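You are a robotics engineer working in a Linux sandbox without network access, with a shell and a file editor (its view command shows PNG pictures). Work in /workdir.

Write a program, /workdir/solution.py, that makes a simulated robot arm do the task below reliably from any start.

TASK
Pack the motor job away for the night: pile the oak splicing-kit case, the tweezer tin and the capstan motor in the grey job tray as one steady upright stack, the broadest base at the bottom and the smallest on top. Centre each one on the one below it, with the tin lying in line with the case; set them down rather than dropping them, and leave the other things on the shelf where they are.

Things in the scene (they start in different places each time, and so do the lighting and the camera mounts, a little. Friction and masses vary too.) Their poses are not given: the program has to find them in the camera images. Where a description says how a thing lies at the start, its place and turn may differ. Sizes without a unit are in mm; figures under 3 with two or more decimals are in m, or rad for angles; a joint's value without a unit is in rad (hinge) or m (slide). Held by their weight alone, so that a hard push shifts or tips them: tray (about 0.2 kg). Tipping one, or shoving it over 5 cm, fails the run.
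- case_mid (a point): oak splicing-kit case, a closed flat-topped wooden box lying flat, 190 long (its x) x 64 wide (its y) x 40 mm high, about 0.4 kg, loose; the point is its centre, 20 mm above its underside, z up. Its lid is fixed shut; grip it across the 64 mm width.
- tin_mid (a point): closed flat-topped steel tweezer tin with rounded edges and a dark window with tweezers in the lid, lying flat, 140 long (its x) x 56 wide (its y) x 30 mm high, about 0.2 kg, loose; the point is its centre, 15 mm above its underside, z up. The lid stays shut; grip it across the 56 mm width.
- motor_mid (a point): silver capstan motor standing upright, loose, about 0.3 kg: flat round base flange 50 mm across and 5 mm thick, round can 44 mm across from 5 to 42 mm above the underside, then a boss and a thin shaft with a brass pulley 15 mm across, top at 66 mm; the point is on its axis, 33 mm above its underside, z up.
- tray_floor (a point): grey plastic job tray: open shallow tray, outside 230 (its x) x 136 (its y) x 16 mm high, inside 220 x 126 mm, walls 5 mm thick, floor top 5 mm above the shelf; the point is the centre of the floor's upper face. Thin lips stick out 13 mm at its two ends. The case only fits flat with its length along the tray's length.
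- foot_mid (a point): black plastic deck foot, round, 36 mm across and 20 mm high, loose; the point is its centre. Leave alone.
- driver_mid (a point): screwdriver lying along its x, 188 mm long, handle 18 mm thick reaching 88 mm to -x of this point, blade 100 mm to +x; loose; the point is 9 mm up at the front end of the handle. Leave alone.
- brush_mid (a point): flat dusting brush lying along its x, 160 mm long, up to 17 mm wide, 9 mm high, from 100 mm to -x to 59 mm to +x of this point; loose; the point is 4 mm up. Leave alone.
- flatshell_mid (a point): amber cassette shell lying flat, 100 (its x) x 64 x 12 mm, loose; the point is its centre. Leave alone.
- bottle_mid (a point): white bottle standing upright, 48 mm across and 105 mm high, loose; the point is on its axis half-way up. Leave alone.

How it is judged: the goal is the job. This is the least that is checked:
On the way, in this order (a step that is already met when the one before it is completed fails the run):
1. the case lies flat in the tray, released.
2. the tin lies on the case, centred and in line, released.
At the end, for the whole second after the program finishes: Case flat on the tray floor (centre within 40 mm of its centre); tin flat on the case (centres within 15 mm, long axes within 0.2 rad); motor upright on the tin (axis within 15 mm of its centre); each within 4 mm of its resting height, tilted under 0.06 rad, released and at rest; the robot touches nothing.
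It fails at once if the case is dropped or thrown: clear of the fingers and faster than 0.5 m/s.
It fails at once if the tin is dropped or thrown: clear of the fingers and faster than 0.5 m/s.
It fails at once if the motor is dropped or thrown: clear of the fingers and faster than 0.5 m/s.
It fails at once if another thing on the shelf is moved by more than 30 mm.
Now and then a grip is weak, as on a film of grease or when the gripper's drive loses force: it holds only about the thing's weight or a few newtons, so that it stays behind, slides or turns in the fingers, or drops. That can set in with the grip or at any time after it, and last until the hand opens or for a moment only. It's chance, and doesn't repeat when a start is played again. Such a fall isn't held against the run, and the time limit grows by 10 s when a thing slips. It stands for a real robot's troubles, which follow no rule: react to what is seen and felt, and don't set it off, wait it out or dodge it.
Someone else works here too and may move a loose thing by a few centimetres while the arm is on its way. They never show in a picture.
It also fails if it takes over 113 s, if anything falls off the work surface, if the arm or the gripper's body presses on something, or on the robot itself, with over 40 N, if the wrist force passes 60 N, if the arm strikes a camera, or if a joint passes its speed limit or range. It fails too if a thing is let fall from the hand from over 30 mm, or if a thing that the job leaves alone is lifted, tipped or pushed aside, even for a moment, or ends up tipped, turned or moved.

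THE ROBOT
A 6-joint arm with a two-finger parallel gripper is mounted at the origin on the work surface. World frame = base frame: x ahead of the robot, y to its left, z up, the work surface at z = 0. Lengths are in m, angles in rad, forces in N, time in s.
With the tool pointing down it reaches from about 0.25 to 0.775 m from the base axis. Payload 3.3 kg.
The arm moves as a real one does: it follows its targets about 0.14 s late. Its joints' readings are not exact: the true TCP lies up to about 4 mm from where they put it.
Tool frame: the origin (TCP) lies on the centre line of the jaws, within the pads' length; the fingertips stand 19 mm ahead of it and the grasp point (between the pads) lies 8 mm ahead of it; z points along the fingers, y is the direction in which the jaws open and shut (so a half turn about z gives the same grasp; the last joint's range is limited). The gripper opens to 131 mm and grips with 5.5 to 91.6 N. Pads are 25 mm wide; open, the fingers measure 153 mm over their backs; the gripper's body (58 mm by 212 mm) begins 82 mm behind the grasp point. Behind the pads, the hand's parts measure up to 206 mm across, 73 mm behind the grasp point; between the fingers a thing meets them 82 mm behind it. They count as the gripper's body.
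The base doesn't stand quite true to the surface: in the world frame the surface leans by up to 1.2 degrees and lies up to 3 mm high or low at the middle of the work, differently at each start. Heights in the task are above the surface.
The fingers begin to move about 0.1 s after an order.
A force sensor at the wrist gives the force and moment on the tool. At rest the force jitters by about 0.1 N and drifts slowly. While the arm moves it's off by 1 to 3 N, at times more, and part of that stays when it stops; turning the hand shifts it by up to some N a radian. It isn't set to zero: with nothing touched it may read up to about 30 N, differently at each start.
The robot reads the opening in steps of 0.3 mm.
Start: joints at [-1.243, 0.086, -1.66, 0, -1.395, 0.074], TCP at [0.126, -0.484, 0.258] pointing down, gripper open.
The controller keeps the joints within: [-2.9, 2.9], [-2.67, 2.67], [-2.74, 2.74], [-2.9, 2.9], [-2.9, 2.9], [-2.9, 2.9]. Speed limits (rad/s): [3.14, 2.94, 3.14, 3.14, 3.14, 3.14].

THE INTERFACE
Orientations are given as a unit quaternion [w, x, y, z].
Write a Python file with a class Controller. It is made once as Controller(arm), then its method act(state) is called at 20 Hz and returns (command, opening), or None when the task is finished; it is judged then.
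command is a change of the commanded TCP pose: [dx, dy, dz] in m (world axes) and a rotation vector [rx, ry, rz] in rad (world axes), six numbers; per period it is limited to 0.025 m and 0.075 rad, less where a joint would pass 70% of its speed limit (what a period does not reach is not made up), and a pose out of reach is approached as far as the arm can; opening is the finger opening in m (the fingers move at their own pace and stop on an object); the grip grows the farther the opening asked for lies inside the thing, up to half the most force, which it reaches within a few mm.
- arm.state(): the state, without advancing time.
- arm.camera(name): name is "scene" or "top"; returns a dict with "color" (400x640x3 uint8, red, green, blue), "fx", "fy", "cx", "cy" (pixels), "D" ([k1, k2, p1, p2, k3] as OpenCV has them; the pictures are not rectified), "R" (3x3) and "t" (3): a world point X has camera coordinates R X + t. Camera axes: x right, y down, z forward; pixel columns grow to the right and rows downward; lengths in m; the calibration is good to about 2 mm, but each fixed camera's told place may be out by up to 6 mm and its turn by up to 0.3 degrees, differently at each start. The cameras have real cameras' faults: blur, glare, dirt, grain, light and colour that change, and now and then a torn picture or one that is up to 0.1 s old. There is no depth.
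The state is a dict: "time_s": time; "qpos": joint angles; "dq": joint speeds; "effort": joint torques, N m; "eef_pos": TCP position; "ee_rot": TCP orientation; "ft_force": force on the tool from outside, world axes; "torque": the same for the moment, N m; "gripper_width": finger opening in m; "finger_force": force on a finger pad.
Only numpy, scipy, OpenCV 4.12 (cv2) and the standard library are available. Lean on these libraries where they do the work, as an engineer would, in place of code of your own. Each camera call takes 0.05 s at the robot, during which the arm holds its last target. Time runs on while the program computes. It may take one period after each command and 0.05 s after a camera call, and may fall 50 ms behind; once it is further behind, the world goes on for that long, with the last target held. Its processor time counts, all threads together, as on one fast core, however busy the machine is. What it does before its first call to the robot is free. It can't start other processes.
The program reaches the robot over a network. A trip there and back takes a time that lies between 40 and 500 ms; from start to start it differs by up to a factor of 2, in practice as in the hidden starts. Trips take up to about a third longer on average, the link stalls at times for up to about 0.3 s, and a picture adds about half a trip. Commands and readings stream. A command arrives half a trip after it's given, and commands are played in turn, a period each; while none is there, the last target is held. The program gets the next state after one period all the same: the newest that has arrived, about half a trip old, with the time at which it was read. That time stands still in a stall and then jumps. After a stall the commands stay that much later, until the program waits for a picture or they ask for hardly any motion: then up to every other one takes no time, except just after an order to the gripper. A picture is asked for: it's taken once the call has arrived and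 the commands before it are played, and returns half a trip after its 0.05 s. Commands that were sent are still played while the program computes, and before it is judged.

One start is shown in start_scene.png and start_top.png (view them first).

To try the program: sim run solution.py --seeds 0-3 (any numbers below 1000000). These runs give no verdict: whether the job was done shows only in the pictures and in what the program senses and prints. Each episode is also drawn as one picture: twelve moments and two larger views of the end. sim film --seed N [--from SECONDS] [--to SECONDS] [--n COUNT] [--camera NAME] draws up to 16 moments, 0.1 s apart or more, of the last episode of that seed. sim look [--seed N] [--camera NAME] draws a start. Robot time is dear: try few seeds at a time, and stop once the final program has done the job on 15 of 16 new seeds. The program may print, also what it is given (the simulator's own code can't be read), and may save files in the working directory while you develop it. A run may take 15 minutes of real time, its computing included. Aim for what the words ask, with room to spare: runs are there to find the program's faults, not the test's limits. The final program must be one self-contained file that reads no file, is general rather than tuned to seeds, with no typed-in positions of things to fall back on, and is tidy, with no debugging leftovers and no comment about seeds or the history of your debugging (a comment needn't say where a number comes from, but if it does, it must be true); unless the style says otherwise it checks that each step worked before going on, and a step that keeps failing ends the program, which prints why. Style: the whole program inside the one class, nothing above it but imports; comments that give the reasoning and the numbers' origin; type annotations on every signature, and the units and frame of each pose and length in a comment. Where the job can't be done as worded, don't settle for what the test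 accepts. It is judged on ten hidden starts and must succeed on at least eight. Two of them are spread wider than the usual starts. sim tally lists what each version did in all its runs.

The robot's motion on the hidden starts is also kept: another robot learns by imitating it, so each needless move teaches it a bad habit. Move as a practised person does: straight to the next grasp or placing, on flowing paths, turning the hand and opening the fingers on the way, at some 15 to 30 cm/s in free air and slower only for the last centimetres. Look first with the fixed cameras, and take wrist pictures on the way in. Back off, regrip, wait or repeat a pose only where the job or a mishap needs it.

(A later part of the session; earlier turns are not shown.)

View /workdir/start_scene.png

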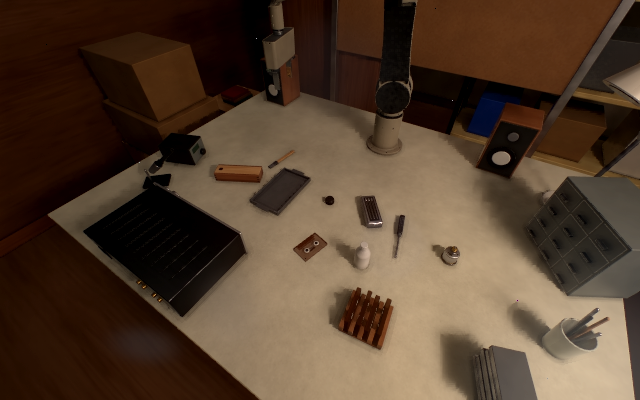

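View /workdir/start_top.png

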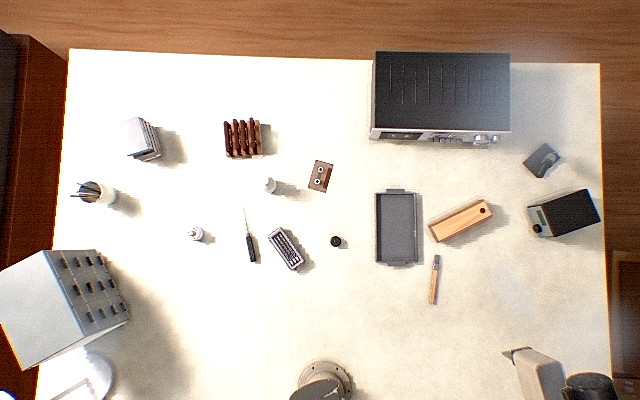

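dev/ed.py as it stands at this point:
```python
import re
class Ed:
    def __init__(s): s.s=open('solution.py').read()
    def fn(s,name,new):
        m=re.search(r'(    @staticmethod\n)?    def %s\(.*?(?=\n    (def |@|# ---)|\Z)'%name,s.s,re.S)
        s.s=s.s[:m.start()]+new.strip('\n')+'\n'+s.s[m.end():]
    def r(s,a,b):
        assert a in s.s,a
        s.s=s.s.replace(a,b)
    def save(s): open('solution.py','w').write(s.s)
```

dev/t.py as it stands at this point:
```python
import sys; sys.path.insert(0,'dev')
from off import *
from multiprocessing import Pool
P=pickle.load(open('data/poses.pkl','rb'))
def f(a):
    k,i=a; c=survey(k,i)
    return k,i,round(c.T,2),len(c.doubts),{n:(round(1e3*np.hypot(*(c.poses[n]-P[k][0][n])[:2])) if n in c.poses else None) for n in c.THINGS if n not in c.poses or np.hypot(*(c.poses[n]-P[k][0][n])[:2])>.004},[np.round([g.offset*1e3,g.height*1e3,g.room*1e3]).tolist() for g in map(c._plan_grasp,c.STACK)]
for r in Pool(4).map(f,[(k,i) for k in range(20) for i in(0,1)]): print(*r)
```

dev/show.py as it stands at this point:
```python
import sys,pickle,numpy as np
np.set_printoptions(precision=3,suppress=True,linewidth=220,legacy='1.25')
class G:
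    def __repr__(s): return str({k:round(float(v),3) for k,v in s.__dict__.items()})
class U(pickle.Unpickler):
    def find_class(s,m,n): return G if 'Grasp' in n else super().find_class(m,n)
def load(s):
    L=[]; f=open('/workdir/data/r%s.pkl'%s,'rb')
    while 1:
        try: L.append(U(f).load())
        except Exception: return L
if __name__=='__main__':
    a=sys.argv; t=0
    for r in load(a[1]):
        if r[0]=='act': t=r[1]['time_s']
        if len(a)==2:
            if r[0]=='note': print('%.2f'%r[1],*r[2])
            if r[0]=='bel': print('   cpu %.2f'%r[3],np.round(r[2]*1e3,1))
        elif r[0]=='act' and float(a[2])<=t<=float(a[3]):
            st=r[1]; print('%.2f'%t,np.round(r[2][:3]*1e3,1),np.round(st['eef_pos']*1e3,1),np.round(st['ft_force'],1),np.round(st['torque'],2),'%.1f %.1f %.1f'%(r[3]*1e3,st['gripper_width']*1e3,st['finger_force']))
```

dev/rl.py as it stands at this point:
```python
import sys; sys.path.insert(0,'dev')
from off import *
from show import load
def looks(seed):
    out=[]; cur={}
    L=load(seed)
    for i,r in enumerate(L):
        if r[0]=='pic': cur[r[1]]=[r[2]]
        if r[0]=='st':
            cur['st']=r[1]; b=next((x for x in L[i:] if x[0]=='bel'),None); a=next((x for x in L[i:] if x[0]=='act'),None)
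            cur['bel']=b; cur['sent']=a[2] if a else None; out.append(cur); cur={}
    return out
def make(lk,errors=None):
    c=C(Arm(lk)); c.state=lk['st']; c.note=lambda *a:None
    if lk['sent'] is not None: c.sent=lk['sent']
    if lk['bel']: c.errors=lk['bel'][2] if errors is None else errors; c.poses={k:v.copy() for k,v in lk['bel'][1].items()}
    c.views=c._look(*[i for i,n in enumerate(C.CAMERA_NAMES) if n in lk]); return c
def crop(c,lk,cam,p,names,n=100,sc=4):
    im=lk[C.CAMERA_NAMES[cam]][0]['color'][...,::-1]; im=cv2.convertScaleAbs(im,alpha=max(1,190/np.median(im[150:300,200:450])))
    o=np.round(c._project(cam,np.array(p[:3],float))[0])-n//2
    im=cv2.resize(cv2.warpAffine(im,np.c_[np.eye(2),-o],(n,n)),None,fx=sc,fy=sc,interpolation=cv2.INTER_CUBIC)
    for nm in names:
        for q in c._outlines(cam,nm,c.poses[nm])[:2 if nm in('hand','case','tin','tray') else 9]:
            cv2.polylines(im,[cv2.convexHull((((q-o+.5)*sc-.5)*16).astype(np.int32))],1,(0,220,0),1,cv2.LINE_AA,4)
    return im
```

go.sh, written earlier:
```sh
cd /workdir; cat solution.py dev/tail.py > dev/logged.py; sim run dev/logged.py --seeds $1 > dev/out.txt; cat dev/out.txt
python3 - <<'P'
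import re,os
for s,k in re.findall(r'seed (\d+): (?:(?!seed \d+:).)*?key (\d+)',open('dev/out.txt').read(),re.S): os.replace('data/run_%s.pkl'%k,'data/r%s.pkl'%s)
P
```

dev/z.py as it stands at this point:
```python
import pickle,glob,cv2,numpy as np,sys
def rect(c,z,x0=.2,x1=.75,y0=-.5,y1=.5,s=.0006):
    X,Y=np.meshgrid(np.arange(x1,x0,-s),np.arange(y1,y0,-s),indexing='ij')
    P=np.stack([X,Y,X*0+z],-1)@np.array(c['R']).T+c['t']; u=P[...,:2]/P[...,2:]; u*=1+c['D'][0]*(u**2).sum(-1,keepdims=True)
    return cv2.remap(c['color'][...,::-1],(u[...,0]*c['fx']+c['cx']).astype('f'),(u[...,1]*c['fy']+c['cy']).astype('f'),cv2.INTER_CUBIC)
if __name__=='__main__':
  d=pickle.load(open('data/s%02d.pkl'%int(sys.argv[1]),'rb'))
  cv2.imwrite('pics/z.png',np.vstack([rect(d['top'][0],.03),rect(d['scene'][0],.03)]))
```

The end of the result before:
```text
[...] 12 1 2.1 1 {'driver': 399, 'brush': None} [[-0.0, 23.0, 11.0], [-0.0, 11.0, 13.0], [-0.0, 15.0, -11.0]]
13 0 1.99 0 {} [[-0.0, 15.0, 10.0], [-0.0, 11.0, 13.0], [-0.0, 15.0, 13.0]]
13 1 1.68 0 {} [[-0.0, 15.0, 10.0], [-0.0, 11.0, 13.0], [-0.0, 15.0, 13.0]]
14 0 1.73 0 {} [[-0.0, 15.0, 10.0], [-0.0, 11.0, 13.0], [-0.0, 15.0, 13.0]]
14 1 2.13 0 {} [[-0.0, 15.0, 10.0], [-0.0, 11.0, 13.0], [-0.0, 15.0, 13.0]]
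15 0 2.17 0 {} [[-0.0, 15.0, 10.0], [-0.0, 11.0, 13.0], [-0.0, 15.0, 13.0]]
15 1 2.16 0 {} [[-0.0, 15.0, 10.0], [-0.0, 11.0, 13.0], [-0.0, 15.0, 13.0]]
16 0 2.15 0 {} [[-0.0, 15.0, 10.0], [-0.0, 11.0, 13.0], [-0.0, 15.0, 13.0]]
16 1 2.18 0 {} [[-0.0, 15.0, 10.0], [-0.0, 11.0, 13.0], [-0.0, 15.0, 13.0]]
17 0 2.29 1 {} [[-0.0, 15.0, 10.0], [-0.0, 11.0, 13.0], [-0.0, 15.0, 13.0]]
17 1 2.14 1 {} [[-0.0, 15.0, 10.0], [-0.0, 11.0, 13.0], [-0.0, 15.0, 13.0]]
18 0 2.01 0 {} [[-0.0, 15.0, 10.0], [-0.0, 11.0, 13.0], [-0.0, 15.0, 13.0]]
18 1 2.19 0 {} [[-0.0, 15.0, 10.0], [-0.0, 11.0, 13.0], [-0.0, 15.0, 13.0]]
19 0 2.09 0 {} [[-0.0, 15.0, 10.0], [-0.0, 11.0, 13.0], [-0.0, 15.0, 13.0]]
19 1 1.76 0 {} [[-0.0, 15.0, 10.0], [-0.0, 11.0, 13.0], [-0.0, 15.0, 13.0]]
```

```bash
cd /workdir; export OPENBLAS_NUM_THREADS=1; python3 - <<'E'
import sys; sys.path.insert(0,'dev')
from ed import Ed
e=Ed()
e.r('("tray", "case", "shell", "driver", "brush"):\n                options = []\n','("tray", "case", "shell", "brush", "driver"):\n                options = []\n                count = 4 if name in self.ONE_WAY else 2  # a thin thing resembles any straight edge\n')
e.r("self._yaws(name), 2, count=2):\n                    above","self._yaws(name), 2, count):\n                    above")
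e.r('''        options = []
        for evidence, pose in self._scan(views, "bottle", *self._tiles(2, 4), [0.0], 1, count=2)[:4]:
''','''        others = self._obstacles("bottle")[:, :2]
        free = [(evidence, pose) for evidence, pose in self._scan(views, "bottle", *self._tiles(2, 4), [0.0], 1, count=2)
                if np.hypot(*(others - pose[:2]).T).min() > 0.021]  # its radius, less 3 mm
        options = []
        for evidence, pose in free[:4]:
''')
e.r('''    def _obstacles(self, without: str | None) -> np.ndarray:
        """Points every 8 mm along the upper rims of all things but one (m, shelf frame)."""''','''    def _obstacles(self, without: str | None, bottles: Sequence[np.ndarray] = ()) -> np.ndarray:
        """Points every 8 mm along the upper rims of all things but one, and of further bottles (m, shelf frame)."""''')
e.r("for pose in self.doubts]:","for pose in bottles]:")
e.r("self._obstacles(self.held)","self._obstacles(self.held, self.doubts)")
e.r("Close rivals are kept, and avoided too.","Close rivals are kept, and passed over as well.")
e.r("grasp.room < 0.0:","grasp.room < -0.003:  # beyond what the estimates can be off by")
e.r('''        lined_up, near = (np.r_[target[:2], max(z, target[2] + margin), target[3:]] for z in (self.sent[2] - 0.006, 0.0 - 1))
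''','''        near = target + [0, 0, margin, 0, 0, 0]
        lined_up = np.r_[near[:2], max(near[2], self.sent[2] - 0.006), near[3:]]
''')
e.save()
E
python3 dev/t.py | grep -v ' 0 {} \[\[-0.0, 15.0, 10.0\], \[-0.0, 11.0, 13.0\], \[-0.0, 15.0, 13.0'; bash dev/go.sh 0-3; for s in 0 1 2 3; do echo == $s; python3 dev/show.py $s | grep -v " new "; done
```

```text
5 0 1.86 0 {'tray': 5} [[-0.0, 15.0, 10.0], [-0.0, 11.0, 13.0], [-0.0, 15.0, 13.0]]
5 1 1.62 0 {'tray': 5} [[-0.0, 15.0, 10.0], [-0.0, 11.0, 13.0], [-0.0, 15.0, 13.0]]
10 1 1.58 0 {'driver': 659} [[-0.0, 15.0, 10.0], [-0.0, 11.0, 13.0], [-0.0, 15.0, 13.0]]
12 0 1.62 0 {} [[-0.0, 23.0, 11.0], [-0.0, 11.0, 13.0], [-0.0, 15.0, 13.0]]
12 1 1.9 0 {} [[-0.0, 23.0, 11.0], [-0.0, 11.0, 13.0], [-0.0, 15.0, 13.0]]
17 0 1.92 2 {} [[-0.0, 15.0, 10.0], [-0.0, 11.0, 13.0], [-0.0, 15.0, 13.0]]
17 1 2.14 1 {} [[-0.0, 15.0, 10.0], [-0.0, 11.0, 13.0], [-0.0, 15.0, 13.0]]
seed 0: ran (33.73 s, 2.76 s of it while the program computed)
  peaks (forces smoothed over 0.04 s; joint_speed as a share of its limit): {'wrist_N': 12.58, 'joint_speed': 0.51}
  printed:
    key 10190
    Done: the case, the tin and the motor are stacked in the tray.
seed 1: ran (35.67 s, 2.83 s of it while the program computed)
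  peaks (forces smoothed over 0.04 s; joint_speed as a share of its limit): {'wrist_N': 9.52, 'joint_speed': 0.53}
  printed:
    key 12244
    Done: the case, the tin and the motor are stacked in the tray.
seed 2: ran (32.78 s, 2.18 s of it while the program computed)
  peaks (forces smoothed over 0.04 s; joint_speed as a share of its limit): {'wrist_N': 55.44, 'joint_speed': 0.19}; upsets: ['case was moved 19 mm at 3.9 s']
  printed:
    key 22174
    Done: the case, the tin and the motor are stacked in the tray.
seed 3: ran (41.93 s, 2.08 s of it while the program computed)
  peaks (forces smoothed over 0.04 s; joint_speed as a share of its limit): {'wrist_N': 23.01, 'joint_speed': 0.23}; upsets: ['case was moved 25 mm at 3.4 s']
  printed:
    key 1585
    The motor got away from the fingers; looking for it.
    Done: the case, the tin and the motor are stacked in the tray.
seed 0 drawn, picture: /workdir/pics/film_30_0.png
seed 1 drawn, picture: /workdir/pics/film_30_1.png
seed 2 drawn, picture: /workdir/pics/film_30_2.png
seed 3 drawn, picture: /workdir/pics/film_30_3.png
4 run
== 0
   cpu 2.51 [ 2.7 -0.5  0.5 -0.9 -3.3 -0.4  1.6  0.8 -0.9  1.1 -3.4  0.6  9.8 -3.   0.9]
6.77 sight hand 0 0.6 0.74 [1.7, -0.2]
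6.77 sight hand 1 0.57 0.88 [-1.8, -2.6]
6.77 rec case [(0.63, 0.43), (0.73, 0.79)] [0.0, 0.0, 0.1]
6.77 grasp case {'offset': -0.0, 'height': 0.015, 'yaw': -1.119, 'turn': 1.005, 'opening': 0.084, 'room': 0.01} 0
   cpu 0.49 [ 2.9  0.1  0.6 -0.7 -4.2 -0.7  1.2  0.6 -1.2 -0.1 -4.3  0.6  8.7 -2.5 -0.1]
11.07 sight hand 1 0.48 0.84 [-3.0, -2.9]
11.07 sight case 1 0.54 0.49 [-1.7, -1.6]
11.07 slip [-1.4, -1.3] 3.0
   cpu 0.16 [ 2.8  0.2  0.7 -0.6 -4.1 -1.1  1.2  0.6 -1.  -0.2 -5.   0.4  9.  -2.4 -0.6]
12.80 contact True 0.6
16.06 sight hand 1 0.47 0.76 [-4.0, 0.2]
16.06 rec case [(0.67, 1.0)] [0.8, -0.9, 2.8]
16.06 rec tin [(0.75, 0.85)] [0.0, 0.0, -6.0]
16.06 grasp tin {'offset': -0.0, 'height': 0.011, 'yaw': -0.042, 'turn': -0.07, 'opening': 0.082, 'room': 0.013} 0
   cpu 0.22 [ 2.6  0.3  1.  -0.6 -4.  -1.2  1.5  0.8 -0.3 -0.2 -5.1  0.5 10.1 -2.5 -0.9]
20.48 sight hand 1 0.5 0.87 [-1.0, -2.6]
20.48 sight tin 1 0.54 0.48 [-0.2, -2.4]
20.48 slip [-0.1, -2.0] 3.0
   cpu 0.17 [ 2.6  0.4  0.9 -0.5 -4.  -1.5  1.4  0.8 -0.4 -0.4 -5.5  0.2 10.2 -2.5 -1.1]
22.13 contact True 0.6
24.66 sight hand 1 0.61 0.87 [0.1, -0.7]
24.66 rec tin [(0.53, 1.0)] [2.1, 0.8, 6.8]
24.66 rec motor [(0.6, 1.0)] [0.0, 0.0, 0.0]
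24.66 grasp motor {'offset': -0.0, 'height': 0.015, 'yaw': 0.412, 'turn': 0.0, 'opening': 0.07, 'room': 0.013} 0
   cpu 0.21 [ 2.6  0.4  0.8 -0.5 -4.  -1.7  1.4  0.7 -0.6 -0.5 -5.5  0.  10.1 -2.6 -1.1]
28.74 sight hand 1 0.61 0.88 [-0.5, -2.8]
28.74 sight motor 1 0.42 0.54 [-1.8, -3.1]
28.74 slip [-1.5, -2.5] 3.0
   cpu 0.15 [ 2.7  0.6  0.7 -0.5 -4.  -2.1  1.   0.9 -0.7 -1.  -6.2 -0.3  9.8 -2.4 -1.3]
30.66 contact True 0.2
32.30 sight hand 1 0.6 0.9 [1.7, -1.9]
32.30 rec motor [(0.38, 1.0)] [-0.1, 0.5, 0.0]
   cpu 0.14 [ 2.8  0.7  0.6 -0.4 -4.  -2.3  1.1  1.3 -1.  -1.7 -6.  -0.6  9.7 -2.6 -1.3]
32.30 END {'case': [0.5, -0.8], 'tin': [2.2, 0.7], 'motor': [0.1, 0.3]}
== 1
   cpu 2.53 [-1.5 -1.6 -0.1 -2.1  2.  -1.  -0.7 -1.6  0.2 -3.   1.9  1.3 -3.3  4.6 -0.5]
6.07 sight hand 0 0.35 0.11 [0.1, -2.7]
6.07 sight hand 1 0.61 0.74 [1.5, 2.3]
6.07 rec case [(0.54, 0.2), (0.68, 0.78)] [0.0, 0.0, 1.6]
6.07 grasp case {'offset': -0.0, 'height': 0.015, 'yaw': -1.839, 'turn': 1.913, 'opening': 0.084, 'room': 0.01} 0
   cpu 0.43 [-1.3 -2.1  0.  -2.8  1.8 -0.6 -1.  -1.4  0.1 -2.3  2.8  1.1 -3.9  4.9 -0.2]
10.72 sight hand 1 0.69 0.92 [0.8, 0.1]
10.72 sight case 1 0.7 0.57 [1.1, -0.0]
10.72 slip [0.9, -0.0] 4.3
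   cpu 0.20 [-1.2 -2.1  0.1 -2.8  1.6 -0.4 -0.9 -1.5  0.5 -2.5  3.2  1.  -3.6  5.  -0.1]
12.53 contact True 2.7
15.15 sight hand 1 0.61 0.79 [-1.7, 0.4]
15.15 rec case [(0.69, 1.0)] [1.1, 2.0, -0.2]
15.15 rec tin [(0.75, 0.79)] [0.0, 0.0, -12.9]
15.15 grasp tin {'offset': -0.0, 'height': 0.011, 'yaw': 1.434, 'turn': -1.359, 'opening': 0.082, 'room': 0.013} 0
   cpu 0.22 [-1.2 -2.2  0.3 -3.   1.6 -0.2 -0.8 -1.3  0.8 -2.4  3.3  1.  -2.7  6.2 -0. ]
18.87 sight hand 1 0.69 0.92 [0.7, -0.9]
18.87 sight tin 1 0.56 0.66 [-2.3, -1.7]
18.87 slip [-1.9, -1.3] 3.0
   cpu 0.18 [-1.1 -2.1  0.4 -2.9  1.6  0.  -0.6 -1.3  1.  -2.7  3.5  1.4 -2.6  6.4  0.1]
20.92 contact True 0.2
24.98 sight hand 1 0.5 0.87 [1.2, 4.3]
24.98 rec tin [(0.6, 1.0)] [1.4, 3.3, -10.2]
24.98 rec motor [(0.75, 1.0)] [0.0, 0.0, 0.0]
24.98 grasp motor {'offset': -0.0, 'height': 0.015, 'yaw': 0.598, 'turn': -0.534, 'opening': 0.07, 'room': 0.013} 0
   cpu 0.16 [-1.2 -2.2  0.5 -3.   1.6  0.3 -0.9 -1.   0.7 -2.7  3.3  1.9 -3.1  6.6  0.2]
30.55 sight hand 1 0.69 0.92 [-0.6, 0.1]
30.55 sight motor 1 0.48 0.73 [1.7, -0.0]
30.55 slip [1.4, -0.0] 5.0
   cpu 0.15 [-1.2 -2.2  0.4 -3.   1.6  0.3 -1.  -1.   0.7 -2.7  3.2  1.8 -3.1  6.6  0.1]
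32.57 contact True 1.2
34.20 sight hand 1 0.65 0.93 [1.3, 0.8]
34.20 rec motor [(0.42, 1.0)] [0.6, 1.4, 0.0]
   cpu 0.15 [-1.2 -2.2  0.4 -3.   1.6  0.4 -0.6 -1.2  0.8 -2.5  3.7  2.  -2.8  6.5  0.2]
34.20 END {'case': [1.0, 2.2], 'tin': [1.5, 3.4], 'motor': [0.6, 1.4]}
== 2
   cpu 2.07 [ 1.9  0.5 -0.6  0.9 -2.5 -3.3 -1.6  1.8  0.2  2.   1.4  4.3 16.9 -9.2 -0.2]
5.31 sight hand 0 0.3 0.08 [-4.3, 1.5]
5.31 sight hand 1 0.58 0.8 [-1.5, -3.4]
5.31 rec case [(0.15, 0.03), (0.69, 0.88)] [17.0, -8.9, 0.6]
5.31 grasp case {'offset': -0.0, 'height': 0.015, 'yaw': -0.899, 'turn': 0.823, 'opening': 0.084, 'room': 0.01} 0
   cpu 0.50 [ 2.   1.1 -0.8  1.8 -2.6 -3.7 -1.3  1.3  0.3  0.9  0.8  4.2 17.6 -9.4 -0.6]
9.47 sight hand 1 0.64 0.91 [0.7, 0.6]
9.47 sight case 1 0.53 0.53 [-0.6, 1.1]
9.47 slip [-0.5, 0.9] 3.0
   cpu 0.13 [ 2.1  1.  -0.7  1.7 -2.8 -3.6 -1.4  1.3  0.5  0.9  1.2  4.  17.6 -9.3 -0.4]
10.45 contact True 6.8
13.38 sight hand 1 0.62 0.75 [-2.0, -1.9]
13.38 rec case [(0.66, 0.99)] [2.0, 1.8, -1.4]
13.38 rec tin [(0.75, 0.85)] [0.0, 0.0, 1.4]
13.38 grasp tin {'offset': -0.0, 'height': 0.011, 'yaw': -0.711, 'turn': 0.634, 'opening': 0.082, 'room': 0.013} 0
   cpu 0.17 [ 2.1  1.1 -0.8  1.8 -2.7 -3.9 -1.1  1.2  0.9  0.9  1.3  3.6 18.9 -9.  -0.6]
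17.62 sight hand 1 0.63 0.91 [-0.2, 0.2]
17.62 sight tin 1 0.58 0.53 [-3.8, 1.4]
17.62 slip [-3.0, 1.1] 3.0
   cpu 0.14 [ 2.1  1.1 -0.8  1.8 -2.7 -4.  -1.1  1.2  0.8  0.9  1.2  3.5 18.9 -9.1 -0.6]
20.03 contact True -1.8
21.98 sight hand 1 0.67 0.92 [0.4, -0.7]
21.98 rec tin [(0.57, 0.85)] [4.8, 2.8, 5.0]
21.98 rec motor [(0.64, 1.0)] [0.0, 0.0, 0.0]
21.98 grasp motor {'offset': -0.0, 'height': 0.015, 'yaw': 0.185, 'turn': 0.0, 'opening': 0.07, 'room': 0.013} 0
   cpu 0.22 [ 2.1  1.2 -0.6  1.9 -2.8 -3.7 -1.   1.2  1.1  0.8  1.3  3.9 19.5 -8.7 -0.5]
25.59 sight hand 1 0.66 0.91 [0.2, 0.6]
25.59 sight motor 1 0.55 0.64 [1.2, 5.9]
25.59 slip [-0.6, -0.1] 16.0
   cpu 0.22 [ 2.1  1.2 -0.6  1.8 -2.8 -3.6 -1.   1.1  1.1  0.9  1.5  4.  19.5 -8.6 -0.5]
29.57 contact True 1.6
31.31 sight hand 1 0.63 0.92 [1.4, -0.1]
31.31 rec motor [(0.47, 1.0)] [-1.6, 1.3, 0.0]
   cpu 0.20 [ 2.1  1.2 -0.6  1.8 -2.8 -3.4 -0.9  1.1  1.   0.9  1.6  4.4 19.2 -8.6 -0.4]
31.31 END {'case': [2.1, 1.7], 'tin': [4.9, 2.5], 'motor': [-1.5, 1.3]}
== 3
   cpu 2.32 [ -0.1   0.9   0.    1.1   0.2  -1.1  -2.    0.3   0.1   0.8   2.3   1.3   2.2 -11.6  -0.5]
5.18 sight hand 0 0.37 0.18 [3.9, -7.7]
5.18 sight hand 1 0.62 0.79 [-3.4, -7.9]
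5.18 rec case [(0.16, 0.02), (0.73, 0.86)] [-12.8, 21.3, -4.2]
5.18 grasp case {'offset': -0.0, 'height': 0.015, 'yaw': 0.131, 'turn': -0.129, 'opening': 0.084, 'room': 0.01} 0
   cpu 0.43 [ -0.5   2.5  -0.3   3.2   0.8  -2.7  -0.9  -0.6   0.5  -1.2  -0.    1.3   3.8 -11.7  -1.7]
9.55 sight hand 1 0.58 0.91 [-1.2, -0.3]
9.55 sight case 1 0.58 0.53 [-0.7, 0.2]
9.55 slip [-0.6, 0.2] 3.0
   cpu 0.19 [ -0.7   2.6  -0.3   3.2   1.   -2.9  -0.9  -0.6   0.2  -1.2  -0.2   1.3   3.6 -11.9  -1.7]
11.59 contact True 0.1
15.26 sight hand 1 0.55 0.7 [-3.5, -4.8]
15.26 rec case [(0.68, 1.0)] [2.4, 1.4, 3.6]
15.26 rec tin [(0.7, 0.85)] [0.0, 0.0, -2.3]
15.26 grasp tin {'offset': -0.0, 'height': 0.011, 'yaw': -0.233, 'turn': 0.238, 'opening': 0.082, 'room': 0.013} 0
   cpu 0.17 [ -0.7   2.8  -0.3   3.4   1.   -3.4  -0.4  -0.8   1.   -1.2  -0.2   1.    5.2 -12.1  -1.9]
20.07 sight hand 1 0.59 0.91 [0.8, 0.1]
20.07 sight tin 1 0.53 0.57 [-1.3, 1.6]
20.07 slip [-1.0, 1.3] 3.0
   cpu 0.15 [ -0.7   2.8  -0.3   3.4   1.   -3.2  -0.4  -0.8   1.2  -1.2  -0.    1.1   5.4 -12.   -1.8]
22.10 contact True -0.3
24.50 sight hand 1 0.58 0.93 [1.6, 0.3]
24.50 rec tin [(0.6, 1.0)] [2.5, 1.4, 5.7]
24.50 rec motor [(0.64, 1.0)] [0.0, 0.0, 0.0]
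24.50 grasp motor {'offset': -0.0, 'height': 0.015, 'yaw': 0.005, 'turn': 0.006, 'opening': 0.07, 'room': 0.013} 0
   cpu 0.20 [ -0.6   2.8  -0.2   3.4   0.8  -3.1  -0.3  -1.    2.   -1.2   0.3   1.1   6.3 -11.5  -1.7]
27.94 SEARCH motor
   cpu 0.28 [ -0.6   2.8  -0.2   3.4   0.8  -3.1  -0.3  -1.    2.   -1.2   0.3   1.1   6.3 -11.5  -1.7]
30.23 sight hand 1 0.58 0.93 [1.5, 0.6]
30.23 rec motor [(0.63, 1.0)] [0.0, 0.0, 0.0]
30.23 grasp motor {'offset': -0.0, 'height': 0.015, 'yaw': 0.008, 'turn': 0.003, 'opening': 0.07, 'room': 0.013} 0
   cpu 0.20 [ -0.5   2.8  -0.1   3.4   0.8  -3.1  -0.3  -1.    2.4  -1.3   0.5   0.9   6.8 -11.4  -1.7]
34.14 sight hand 1 0.6 0.91 [-0.1, -0.3]
34.14 sight motor 1 0.59 0.57 [3.4, 5.0]
34.14 slip [-0.9, -0.0] 17.4
   cpu 0.15 [ -0.5   2.8  -0.1   3.4   0.7  -3.   -0.3  -1.    2.4  -1.3   0.5   0.9   6.8 -11.4  -1.7]
38.73 contact True 1.1
40.42 sight hand 1 0.45 0.92 [1.1, 0.5]
40.42 rec motor [(0.45, 1.0)] [1.2, 2.6, 0.0]
   cpu 0.20 [ -0.5   2.8  -0.1   3.4   0.7  -3.   -0.3  -1.    2.4  -1.3   0.5   0.9   6.8 -11.3  -1.7]
40.42 END {'case': [2.2, 1.0], 'tin': [2.7, 1.4], 'motor': [1.3, 2.6]}
```

```bash
cd /workdir; export OPENBLAS_NUM_THREADS=1; python3 dev/show.py 2 6.5 11.3 | cut -c1-140; python3 dev/show.py 3 25.5 27.3; cat > dev/pics.py <<'E'
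import sys; sys.path.insert(0,'dev')
from rl import *
ims=[]
for a in sys.argv[1:]:
    s,idx=a.split(':'); LK=looks(s)
    for i in (map(int,idx.split(',')) if idx else range(1,len(LK))):
        lk=LK[i]; c=make(lk)
        for cam in(0,1):
            if C.CAMERA_NAMES[cam] in lk:
                im=crop(c,lk,cam,c.poses['hand'][:3],[n for n in C.STACK if n in c.poses],100,4); cv2.putText(im,'%s:%d %.1f'%(s,i,lk['st']['time_s']),(5,20),0,.6,(255,0,0),2); ims.append(im)
while len(ims)%5: ims.append(ims[0]*0)
cv2.imwrite('pics/z.png',np.vstack([np.hstack(ims[i:i+5]) for i in range(0,len(ims),5)]))
E
python3 dev/pics.py 2:2,4,6,7 3:5,6,7,8,9
```

View /workdir/pics/z.png

```text
6.57 [ 513.7 -128.1   31.5] [ 516.4 -128.6   48.3] [ 1.5 -1.5 -7.6] [ 0.04 -0.12  0.02] 54.0 84.0 0.0
6.62 [ 513.7 -128.1   31.5] [ 515.8 -128.6   43.5] [-0.2 -2.8 -8.2] [ 0.04 -0.09  0.01] 54.0 84.0 0.0
6.66 [ 513.7 -128.1   31.5] [ 515.1 -128.5   39.7] [-0.8 -2.5 -8.6] [ 0.05 -0.07  0.03] 54.0 84.0 0.0
6.71 [ 513.7 -128.1   31.5] [ 514.2 -128.3   36.2] [ 0.9 -1.2 -8.9] [ 0.05 -0.07  0.02] 54.0 84.0 0.0
6.76 [ 513.7 -128.1   31.5] [ 513.7 -128.2   33.8] [ 0.7 -1.4 -7.9] [ 0.05 -0.06  0.02] 54.0 84.0 0.0
6.78 [ 513.7 -128.1   31.5] [ 513.7 -128.2   33.3] [ 0.3 -1.1 -8.1] [ 0.04 -0.05  0.02] 54.0 84.0 0.0
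6.82 [ 513.7 -128.1   31.5] [ 513.7 -128.3   32.5] [ 0.6 -1.3 -7.2] [ 0.05 -0.05  0.02] 54.0 84.0 0.0
6.90 [ 513.7 -128.1   31.5] [ 514.  -128.4   32.3] [ 0.1 -1.5 -6.9] [ 0.04 -0.07  0.02] 54.0 83.2 0.0
6.95 [ 513.7 -128.1   31.5] [ 514.1 -128.4   32.3] [ 0.  -1.4 -7.1] [ 0.05 -0.08  0.02] 54.0 76.1 0.0
7.01 [ 513.7 -128.1   31.5] [ 514.  -128.4   32.2] [-1.6 -2.3 -6.2] [-0.1   0.18  0.01] 54.0 64.3 0.4
7.06 [ 513.7 -128.1   31.6] [ 514.1 -128.4   32.2] [-0.1 -0.6 -3.8] [0.12 0.1  0.04] 54.0 63.7 45.8
7.10 [ 513.7 -128.1   32.3] [ 514.1 -128.4   32.2] [-0.3 -0.7 -3.9] [0.11 0.09 0.02] 54.0 63.7 45.8
7.14 [ 513.7 -128.2   34.1] [ 514.1 -128.4   32.2] [-0.1 -0.7 -3.8] [0.11 0.09 0.02] 54.0 63.7 45.8
7.21 [ 513.7 -128.2   37.3] [ 514.1 -128.4   32.2] [-0.2 -0.8 -3.8] [0.1  0.08 0.02] 54.0 63.7 45.8
7.26 [ 513.6 -128.3   42.1] [ 514.1 -128.4   32.2] [-0.2 -0.8 -3.9] [0.11 0.09 0.02] 54.0 63.7 45.8
7.31 [ 513.6 -128.4   48.3] [ 514.1 -128.4   32.2] [-0.2 -0.7 -3.7] [0.1  0.09 0.02] 54.0 63.7 45.8
7.35 [ 513.5 -128.6   55.6] [ 514.1 -128.4   32.2] [-0.2 -0.7 -3.8] [0.11 0.1  0.  ] 54.0 63.7 45.8
7.41 [ 513.4 -128.5   63.3] [ 514.1 -128.4   32.2] [-0.3 -0.6 -3.7] [0.09 0.09 0.02] 54.0 63.7 45.8
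7.47 [ 513.1 -127.5   70.7] [ 514.1 -128.4   32.2] [-0.3 -0.7 -3.8] [0.11 0.09 0.02] 54.0 63.7 45.8
7.48 [ 512.7 -124.8   77. ] [ 514.1 -128.4   32.2] [-0.2 -0.7 -3.9] [0.1  0.1  0.03] 54.0 63.7 45.8
7.52 [ 511.8 -119.6   82. ] [ 514.1 -128.4   32.2] [-0.1 -0.9 -5.2] [0.08 0.06 0.03] 54.0 63.7 45.7
7.62 [ 510.6 -111.7   85.3] [ 512.1 -128.    34.7] [  0.6  -2.3 -12. ] [ 0.02 -0.14  0.02] 54.0 63.7 45.7
7.66 [ 509.  -101.3   87.1] [ 510.4 -127.7   37.7] [  1.   -1.6 -12.9] [ 0.07 -0.08  0.03] 54.0 63.7 45.7
7.68 [507.2 -88.9  87.9] [ 509.5 -127.5   40.1] [ -0.8  -2.2 -13.2] [0.04 0.02 0.04] 54.0 63.7 45.7
7.74 [505.2 -75.4  88. ] [ 508.9 -127.5   47.9] [ -0.9  -1.8 -13.8] [0.05 0.03 0.03] 54.0 63.7 45.7
7.81 [503.1 -61.6  87.8] [ 510.2 -127.7   59.2] [ -1.6  -2.2 -11. ] [ 0.04 -0.1   0.02] 54.0 63.7 45.7
7.86 [501.1 -47.8  87.7] [ 511.5 -127.6   67.9] [ -1.5  -3.9 -10.8] [-0.15 -0.12  0.03] 54.0 63.7 45.7
7.89 [499.  -33.9  87.6] [ 512.  -126.7   73.1] [-0.6 -5.  -9.8] [-0.23 -0.12  0.  ] 54.0 63.7 45.7
7.94 [497.  -20.1  87.5] [ 512.4 -123.1   79.6] [ -2.7  -3.6 -12.3] [-0.19  0.12  0.01] 54.0 63.7 45.7
7.99 [494.9  -6.2  87.3] [ 513.3 -116.6   85.2] [-1.1 -2.5 -9.5] [-0.23 -0.12  0.01] 54.0 63.7 45.7
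8.06 [492.8   7.6  87.2] [ 513.2 -103.8   89.5] [ 0.3 -2.7 -8.6] [-0.12 -0.17  0.02] 54.0 63.7 45.7
8.12 [490.8  21.5  87.1] [511.  -89.8  90.8] [ 1.6 -2.2 -8.7] [-0.06 -0.11  0.01] 54.0 63.7 45.7
8.17 [488.7  35.3  86.9] [508.2 -76.5  91. ] [  0.6  -3.5 -11.2] [ 0.   -0.07  0.02] 54.0 63.7 45.7
8.21 [486.7  49.2  86.8] [505.6 -65.   90.8] [ -1.5  -1.9 -11.8] [ 0.03 -0.05  0.01] 54.0 63.7 45.7
8.26 [484.6  63.   86.7] [502.5 -51.1  90.6] [  0.1  -0.8 -12.6] [ 0.06 -0.04  0.02] 54.0 63.7 45.7
8.31 [482.5  76.8  86.6] [499.9 -37.1  90.4] [ -0.9  -0.1 -12.6] [ 0.04 -0.01  0.02] 54.0 63.7 45.7
8.36 [480.5  90.7  86.4] [497.9 -23.1  90.3] [ -1.1  -1.2 -11.7] [ 0.07 -0.03  0.02] 54.0 63.7 45.7
8.41 [478.4 104.5  86.2] [495.9  -9.2  90.2] [  0.8  -1.2 -12. ] [ 0.07 -0.05  0.02] 54.0 63.7 45.7
8.46 [476.4 118.   85.5] [493.9   4.6  90.1] [  2.4  -2.4 -11.9] [ 0.05 -0.06  0.02] 54.0 63.7 45.7
8.51 [474.6 130.4  83.8] [491.9  18.5  90. ] [  0.   -1.5 -11.9] [ 0.05 -0.05 -0.  ] 54.0 63.7 45.7
8.56 [473.1 141.   80.9] [489.8  32.3  89.9] [  0.7  -1.  -13. ] [ 0.07 -0.03  0.  ] 54.0 63.7 45.7
8.61 [471.9 149.   77.2] [487.8  46.2  89.8] [  0.3  -1.3 -14. ] [ 0.07 -0.03  0.01] 54.0 63.7 45.7
8.66 [471.2 154.3  73.4] [485.7  60.   89.6] [  1.1  -0.4 -12.9] [ 0.07 -0.04 -0.  ] 54.0 63.7 45.7
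8.71 [470.8 157.2  70. ] [483.7  73.9  89.5] [  1.   -1.3 -13.6] [ 0.07 -0.03 -0.  ] 54.0 63.7 45.7
8.76 [470.6 158.3  67.7] [481.6  87.7  89.5] [  1.6  -0.2 -12.3] [ 0.08 -0.08 -0.  ] 54.0 63.7 45.7
8.80 [470.6 158.6  66.5] [479.7  99.1  89.5] [  0.3  -0.8 -10.1] [ 0.1  -0.02  0.01] 54.0 63.7 45.7
8.85 [470.6 158.6  66.1] [477.4 112.3  89.3] [ -1.4  -0.7 -10. ] [ 0.15 -0.01 -0.  ] 54.0 63.7 45.7
8.90 [470.6 158.6  66.1] [475.1 124.6  88. ] [-0.3  1.1 -9.7] [0.22 0.01 0.02] 54.0 63.7 45.7
8.94 [470.6 158.6  66.1] [473.2 133.7  86. ] [ -1.7   0.9 -11.5] [0.26 0.06 0.01] 54.0 63.7 45.7
9.00 [470.6 158.6  66.1] [471.4 144.   82.3] [ -2.7   1.2 -11.1] [0.3  0.02 0.01] 54.0 63.7 45.7
9.07 [470.6 158.6  66.1] [470.3 151.9  77.3] [ -0.5   0.3 -11.9] [0.27 0.06 0.01] 54.0 63.7 45.7
9.11 [470.6 158.6  65.9] [470.2 154.8  74.3] [ -0.8   0.2 -12.2] [ 0.25  0.   -0.  ] 54.0 63.7 45.7
9.59 [470.6 158.5  65.2] [471.  158.1  67.2] [ -0.6  -1.  -11.6] [ 0.07 -0.   -0.01] 54.0 63.7 45.7
9.62 [470.7 158.3  63.4] [471.  158.1  67.1] [ -0.6  -0.8 -11.6] [0.08 0.   0.01] 54.0 63.7 45.7
9.62 [470.8 158.1  60.7] [471.  158.1  67.1] [ -0.6  -0.8 -11.6] [0.08 0.   0.01] 54.0 63.7 45.7
9.72 [470.8 158.   57. ] [470.9 158.3  66.8] [ -0.3  -0.9 -11.5] [ 0.08 -0.   -0.01] 54.0 63.7 45.7
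9.78 [470.9 157.9  53.2] [470.8 158.3  66.8] [ -0.4  -0.8 -11.5] [ 0.06 -0.01 -0.  ] 54.0 63.7 45.7
9.81 [470.9 157.8  49.7] [470.8 158.4  66.7] [ -0.5  -0.7 -11.6] [ 0.07 -0.   -0.01] 54.0 63.7 45.7
9.90 [470.9 157.8  47. ] [470.8 158.4  66.7] [ -0.5  -0.7 -10.1] [ 0.08  0.01 -0.01] 54.0 63.7 32.2
9.92 [470.9 157.8  45.3] [470.8 158.4  66.8] [-0.5 -0.9 -9.8] [ 0.08  0.02 -0.  ] 54.0 63.7 31.1
10.01 [470.9 157.8  44.6] [471.1 158.5  66.4] [ -0.5  -0.4 -10.4] [ 0.1  -0.03 -0.  ] 54.0 63.7 45.8
10.05 [470.9 157.8  44.3] [471.5 158.7  65.9] [ -0.2  -0.5 -10.2] [ 0.07  0.   -0.  ] 54.0 63.7 45.8
10.11 [470.9 157.8  44.3] [472.4 159.   64.4] [ -0.1  -1.2 -11.1] [0.08 0.01 0.  ] 54.0 63.7 45.8
10.13 [470.9 157.8  44.3] [472.8 159.2  63.4] [  0.1  -1.2 -10.6] [ 0.1  -0.03 -0.01] 54.0 63.7 45.8
10.16 [470.9 157.8  44.3] [473.  159.3  62.1] [ -0.1  -0.3 -10.5] [ 0.09 -0.04 -0.01] 54.0 63.7 45.8
10.25 [470.9 157.8  44.3] [472.5 159.   55.4] [ -0.2  -1.9 -11.3] [ 0.08 -0.02 -0.  ] 54.0 63.7 45.8
10.30 [470.9 157.8  44.3] [471.6 158.6  51.4] [  0.4  -1.2 -12.8] [0.07 0.01 0.  ] 54.0 63.7 45.8
10.32 [470.9 157.8  44.3] [471.3 158.5  50.2] [ -0.1  -1.1 -13. ] [0.07 0.02 0.  ] 54.0 63.7 45.8
10.37 [470.9 157.8  47.4] [471.  158.4  48.2] [-9.6  5.2 42.8] [0.56 2.18 0.31] 54.0 63.7 45.9
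10.45 [470.9 157.8  47.4] [471.1 158.5  48.1] [-15.2   4.7  44.8] [1.08 3.37 0.29] 84.0 63.7 45.9
10.49 [470.9 157.8  47.4] [471.1 158.5  48.1] [-15.2   4.6  44.8] [1.07 3.37 0.29] 84.0 63.7 45.9
10.53 [470.9 157.8  47.4] [471.1 158.5  48.1] [-15.1   4.7  44.7] [1.08 3.37 0.3 ] 84.0 63.7 45.9
10.58 [470.9 157.8  47.5] [471.1 158.5  48.1] [-15.    4.5  44.8] [1.07 3.37 0.29] 84.0 63.7 45.9
10.65 [470.9 157.8  48.2] [471.1 158.5  48.1] [-16.3   4.2  45.8] [0.97 3.6  0.3 ] 84.0 63.7 45.9
10.68 [470.9 157.8  50. ] [471.1 158.5  48.1] [-16.1   4.3  45.8] [0.98 3.61 0.29] 84.0 63.7 45.9
10.75 [470.8 157.7  53.2] [471.1 158.5  48.1] [-12.6   2.9  42.9] [0.67 2.84 0.22] 84.0 63.7 45.9
10.80 [470.8 157.6  58. ] [471.1 158.4  47.5] [ -3.3  -4.1 -13.2] [-0.21  0.26 -0.01] 84.0 65.4 0.0
10.86 [470.7 157.3  64.1] [471.5 158.6  47.5] [-0.7 -0.7 -5.9] [ 0.12 -0.02 -0.02] 84.0 74.7 0.0
10.90 [470.7 156.   70.7] [471.5 158.6  47.5] [-0.3 -0.7 -6.7] [ 0.13 -0.03 -0.  ] 84.0 80.1 0.0
10.93 [470.7 153.1  76.9] [471.5 158.5  47.4] [-0.9 -1.2 -7.7] [ 0.09  0.04 -0.01] 82.0 82.1 0.0
11.00 [470.8 147.7  81.8] [471.5 158.5  47.5] [-0.2 -1.  -7.1] [ 0.1  -0.01 -0.02] 82.0 83.5 0.0
11.05 [471.  139.6  85. ] [471.5 158.5  47.5] [-0.  -0.8 -7.6] [ 0.1  -0.05 -0.01] 82.0 83.8 0.0
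11.10 [471.3 128.9  86.8] [470.7 158.2  48.2] [-0.8 -0.6 -8. ] [ 0.1  -0.04 -0.01] 82.0 84.0 0.0
11.13 [471.6 116.4  87.4] [469.7 157.8  49.4] [-0.6 -0.2 -8.3] [ 0.09 -0.03 -0.01] 82.0 84.0 0.0
11.18 [472.  102.7  87.3] [467.9 157.1  52.6] [-0.9 -0.8 -8.5] [ 0.08  0.03 -0.  ] 82.0 84.0 0.0
11.25 [472.3  88.8  87.1] [467.1 156.2  59.8] [-1.8 -0.7 -8.1] [ 0.11  0.05 -0.  ] 82.0 84.0 0.0
11.30 [472.7  74.8  86.8] [467.9 154.9  66.9] [-1.3  0.2 -6.9] [ 0.16  0.02 -0.  ] 82.0 83.2 0.0
25.50 [356.5 407.1  33.5] [356.1 406.9  68.2] [ 1.1 -0.5  0.1] [-0.02 -0.   -0.  ] 70.0 69.9 0.0
25.53 [356.5 407.1  33.4] [356.  406.8  64. ] [ 2.  -0.4  0.2] [-0.01  0.01 -0.  ] 70.0 69.9 0.0
25.58 [356.5 407.1  33.4] [356.  406.8  57.9] [0.6 0.5 0.7] [-0.01  0.01  0.  ] 34.0 69.9 0.0
25.64 [356.5 407.1  33.4] [356.  406.8  51.1] [2.2 0.4 0.2] [-0.02  0.01  0.01] 34.0 69.9 0.0
25.70 [356.5 407.1  33.4] [355.9 406.7  45.1] [ 1.3 -0.8 -0.3] [-0.03  0.    0.  ] 34.0 69.9 0.0
25.73 [356.5 407.1  33.4] [355.9 406.7  42.1] [ 0.8  0.7 -0.6] [-0.03  0.01  0.  ] 34.0 69.9 0.0
25.78 [356.5 407.1  33.4] [355.8 406.6  38.5] [1.3 0.1 0.1] [-0.01 -0.    0.01] 34.0 69.9 0.0
25.84 [356.5 407.1  33.4] [355.8 406.6  35.7] [ 1.7 -0.3 -0.4] [-0.03 -0.01  0.  ] 34.0 69.9 0.0
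25.88 [356.5 407.1  33.4] [355.9 406.7  34.6] [ 1.2 -0.1  0.2] [-0.02 -0.   -0.  ] 34.0 69.9 0.0
25.93 [356.5 407.1  33.4] [356.  406.9  34.1] [ 1.5 -0.1 -0.2] [-0.03 -0.    0.  ] 34.0 68.2 0.0
25.98 [356.5 407.1  33.4] [356.2 407.1  34. ] [ 1.6  0.1 -0.3] [-0.01 -0.01  0.  ] 34.0 60.6 0.0
26.01 [356.5 407.1  33.4] [356.2 407.2  34. ] [ 1.4  0.3 -0.5] [-0.02  0.01  0.01] 34.0 55.6 0.0
26.06 [356.5 407.1  33.4] [356.2 407.2  34. ] [ 1.6 -1.8 -1. ] [-0.22 -0.01 -0.01] 34.0 44.6 0.1
26.13 [356.5 407.1  33.6] [356.3 407.3  34. ] [ 1.3  0.5 -0. ] [-0.03  0.07 -0.02] 34.0 43.4 45.8
26.20 [356.5 407.1  34.3] [356.3 407.3  34. ] [1.3 0.4 0. ] [-0.06  0.05  0.  ] 34.0 43.4 45.8
26.23 [356.4 407.1  36. ] [356.3 407.3  34. ] [ 1.4  0.3 -0.1] [-0.06  0.04  0.01] 34.0 43.4 45.8
26.27 [356.4 407.1  39.2] [356.3 407.3  34. ] [ 1.4  0.6 -0.3] [-0.02  0.02  0.01] 34.0 43.4 25.6
26.35 [356.4 407.1  44. ] [356.3 407.3  34. ] [ 1.3  0.8 -0.4] [0.03 0.02 0.  ] 34.0 43.7 13.2
26.38 [356.3 406.9  50.3] [356.3 407.3  34. ] [ 1.4  0.7 -0.4] [0.02 0.02 0.01] 34.0 43.7 13.0
26.45 [356.4 406.3  57.4] [356.3 407.3  34. ] [ 1.4  0.8 -0.4] [0.04 0.02 0.01] 34.0 43.7 12.9
26.50 [356.7 404.5  64.9] [356.3 407.3  34. ] [ 1.4  0.8 -0.3] [ 0.02  0.02 -0.01] 34.0 43.7 12.9
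26.54 [357.4 400.8  72. ] [356.3 407.3  34. ] [ 1.4  0.8 -0.3] [ 0.01  0.02 -0.01] 34.0 43.7 12.9
26.59 [358.7 394.7  78.6] [356.3 407.3  34. ] [ 1.4  0.8 -0.3] [ 0.02  0.03 -0.01] 34.0 43.7 12.9
26.63 [360.6 386.2  84.6] [356.3 407.3  34.1] [ 1.9  1.1 -2.4] [ 0.08 -0.07 -0.01] 34.0 43.7 12.9
26.67 [362.9 375.6  90.1] [355.9 406.8  34.8] [ 2.2  1.  -2.1] [ 0.1  -0.07  0.01] 34.0 43.7 12.9
26.75 [365.6 363.6  95.4] [354.1 404.4  39.8] [ 1.6  0.  -2.8] [ 0.03  0.   -0.01] 34.0 43.7 12.9
26.79 [368.4 351.  100.4] [353.7 403.7  44.5] [ 1.6 -0.  -2.8] [ 0.03  0.06 -0.01] 34.0 43.7 12.9
26.84 [371.2 338.3 105.4] [354.1 403.3  51.9] [ 1.1  1.  -1.4] [0.1  0.07 0.01] 34.0 43.1 12.8
26.87 [374.  325.5 110.5] [354.6 403.1  56. ] [ 1.   0.2 -0.1] [-0.02  0.03  0.  ] 34.0 41.2 0.0
26.94 [376.4 314.7 110.5] [357.  400.3  68.8] [ 0.9  1.1 -1.8] [0.02 0.09 0.01] 34.0 35.5 0.0
26.98 [378.3 306.4 110.5] [359.3 397.6  76.2] [ 1.9  0.1 -0.4] [ 0.02 -0.01  0.02] 34.0 34.7 0.0
27.02 [379.5 300.7 110.5] [361.1 394.8  81.4] [1.6 0.5 0.7] [ 0.09 -0.01  0.01] 34.0 34.4 0.0
27.09 [380.3 297.5 110.5] [364.7 384.1  90.6] [ 1.7  1.1 -0.3] [ 0.1  0.  -0. ] 34.0 34.1 0.0
27.14 [380.5 296.2 110.5] [366.8 373.7  95.5] [ 0.4  1.1 -0.6] [0.06 0.02 0.  ] 34.0 34.1 0.0
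27.19 [380.5 296.2 110.5] [369.1 361.7 100.3] [ 0.4  0.2 -1.2] [0.01 0.02 0.  ] 70.0 34.1 0.0
27.23 [380.5 296.2 110.5] [370.8 353.3 103.5] [ 1.3  1.  -1.2] [-0.01  0.01  0.  ] 70.0 34.1 0.0
27.30 [380.5 296.2 110.5] [375.1 334.8 110.4] [0.3 1.3 0.2] [-0.1   0.01  0.  ] 70.0 34.1 0.0
```

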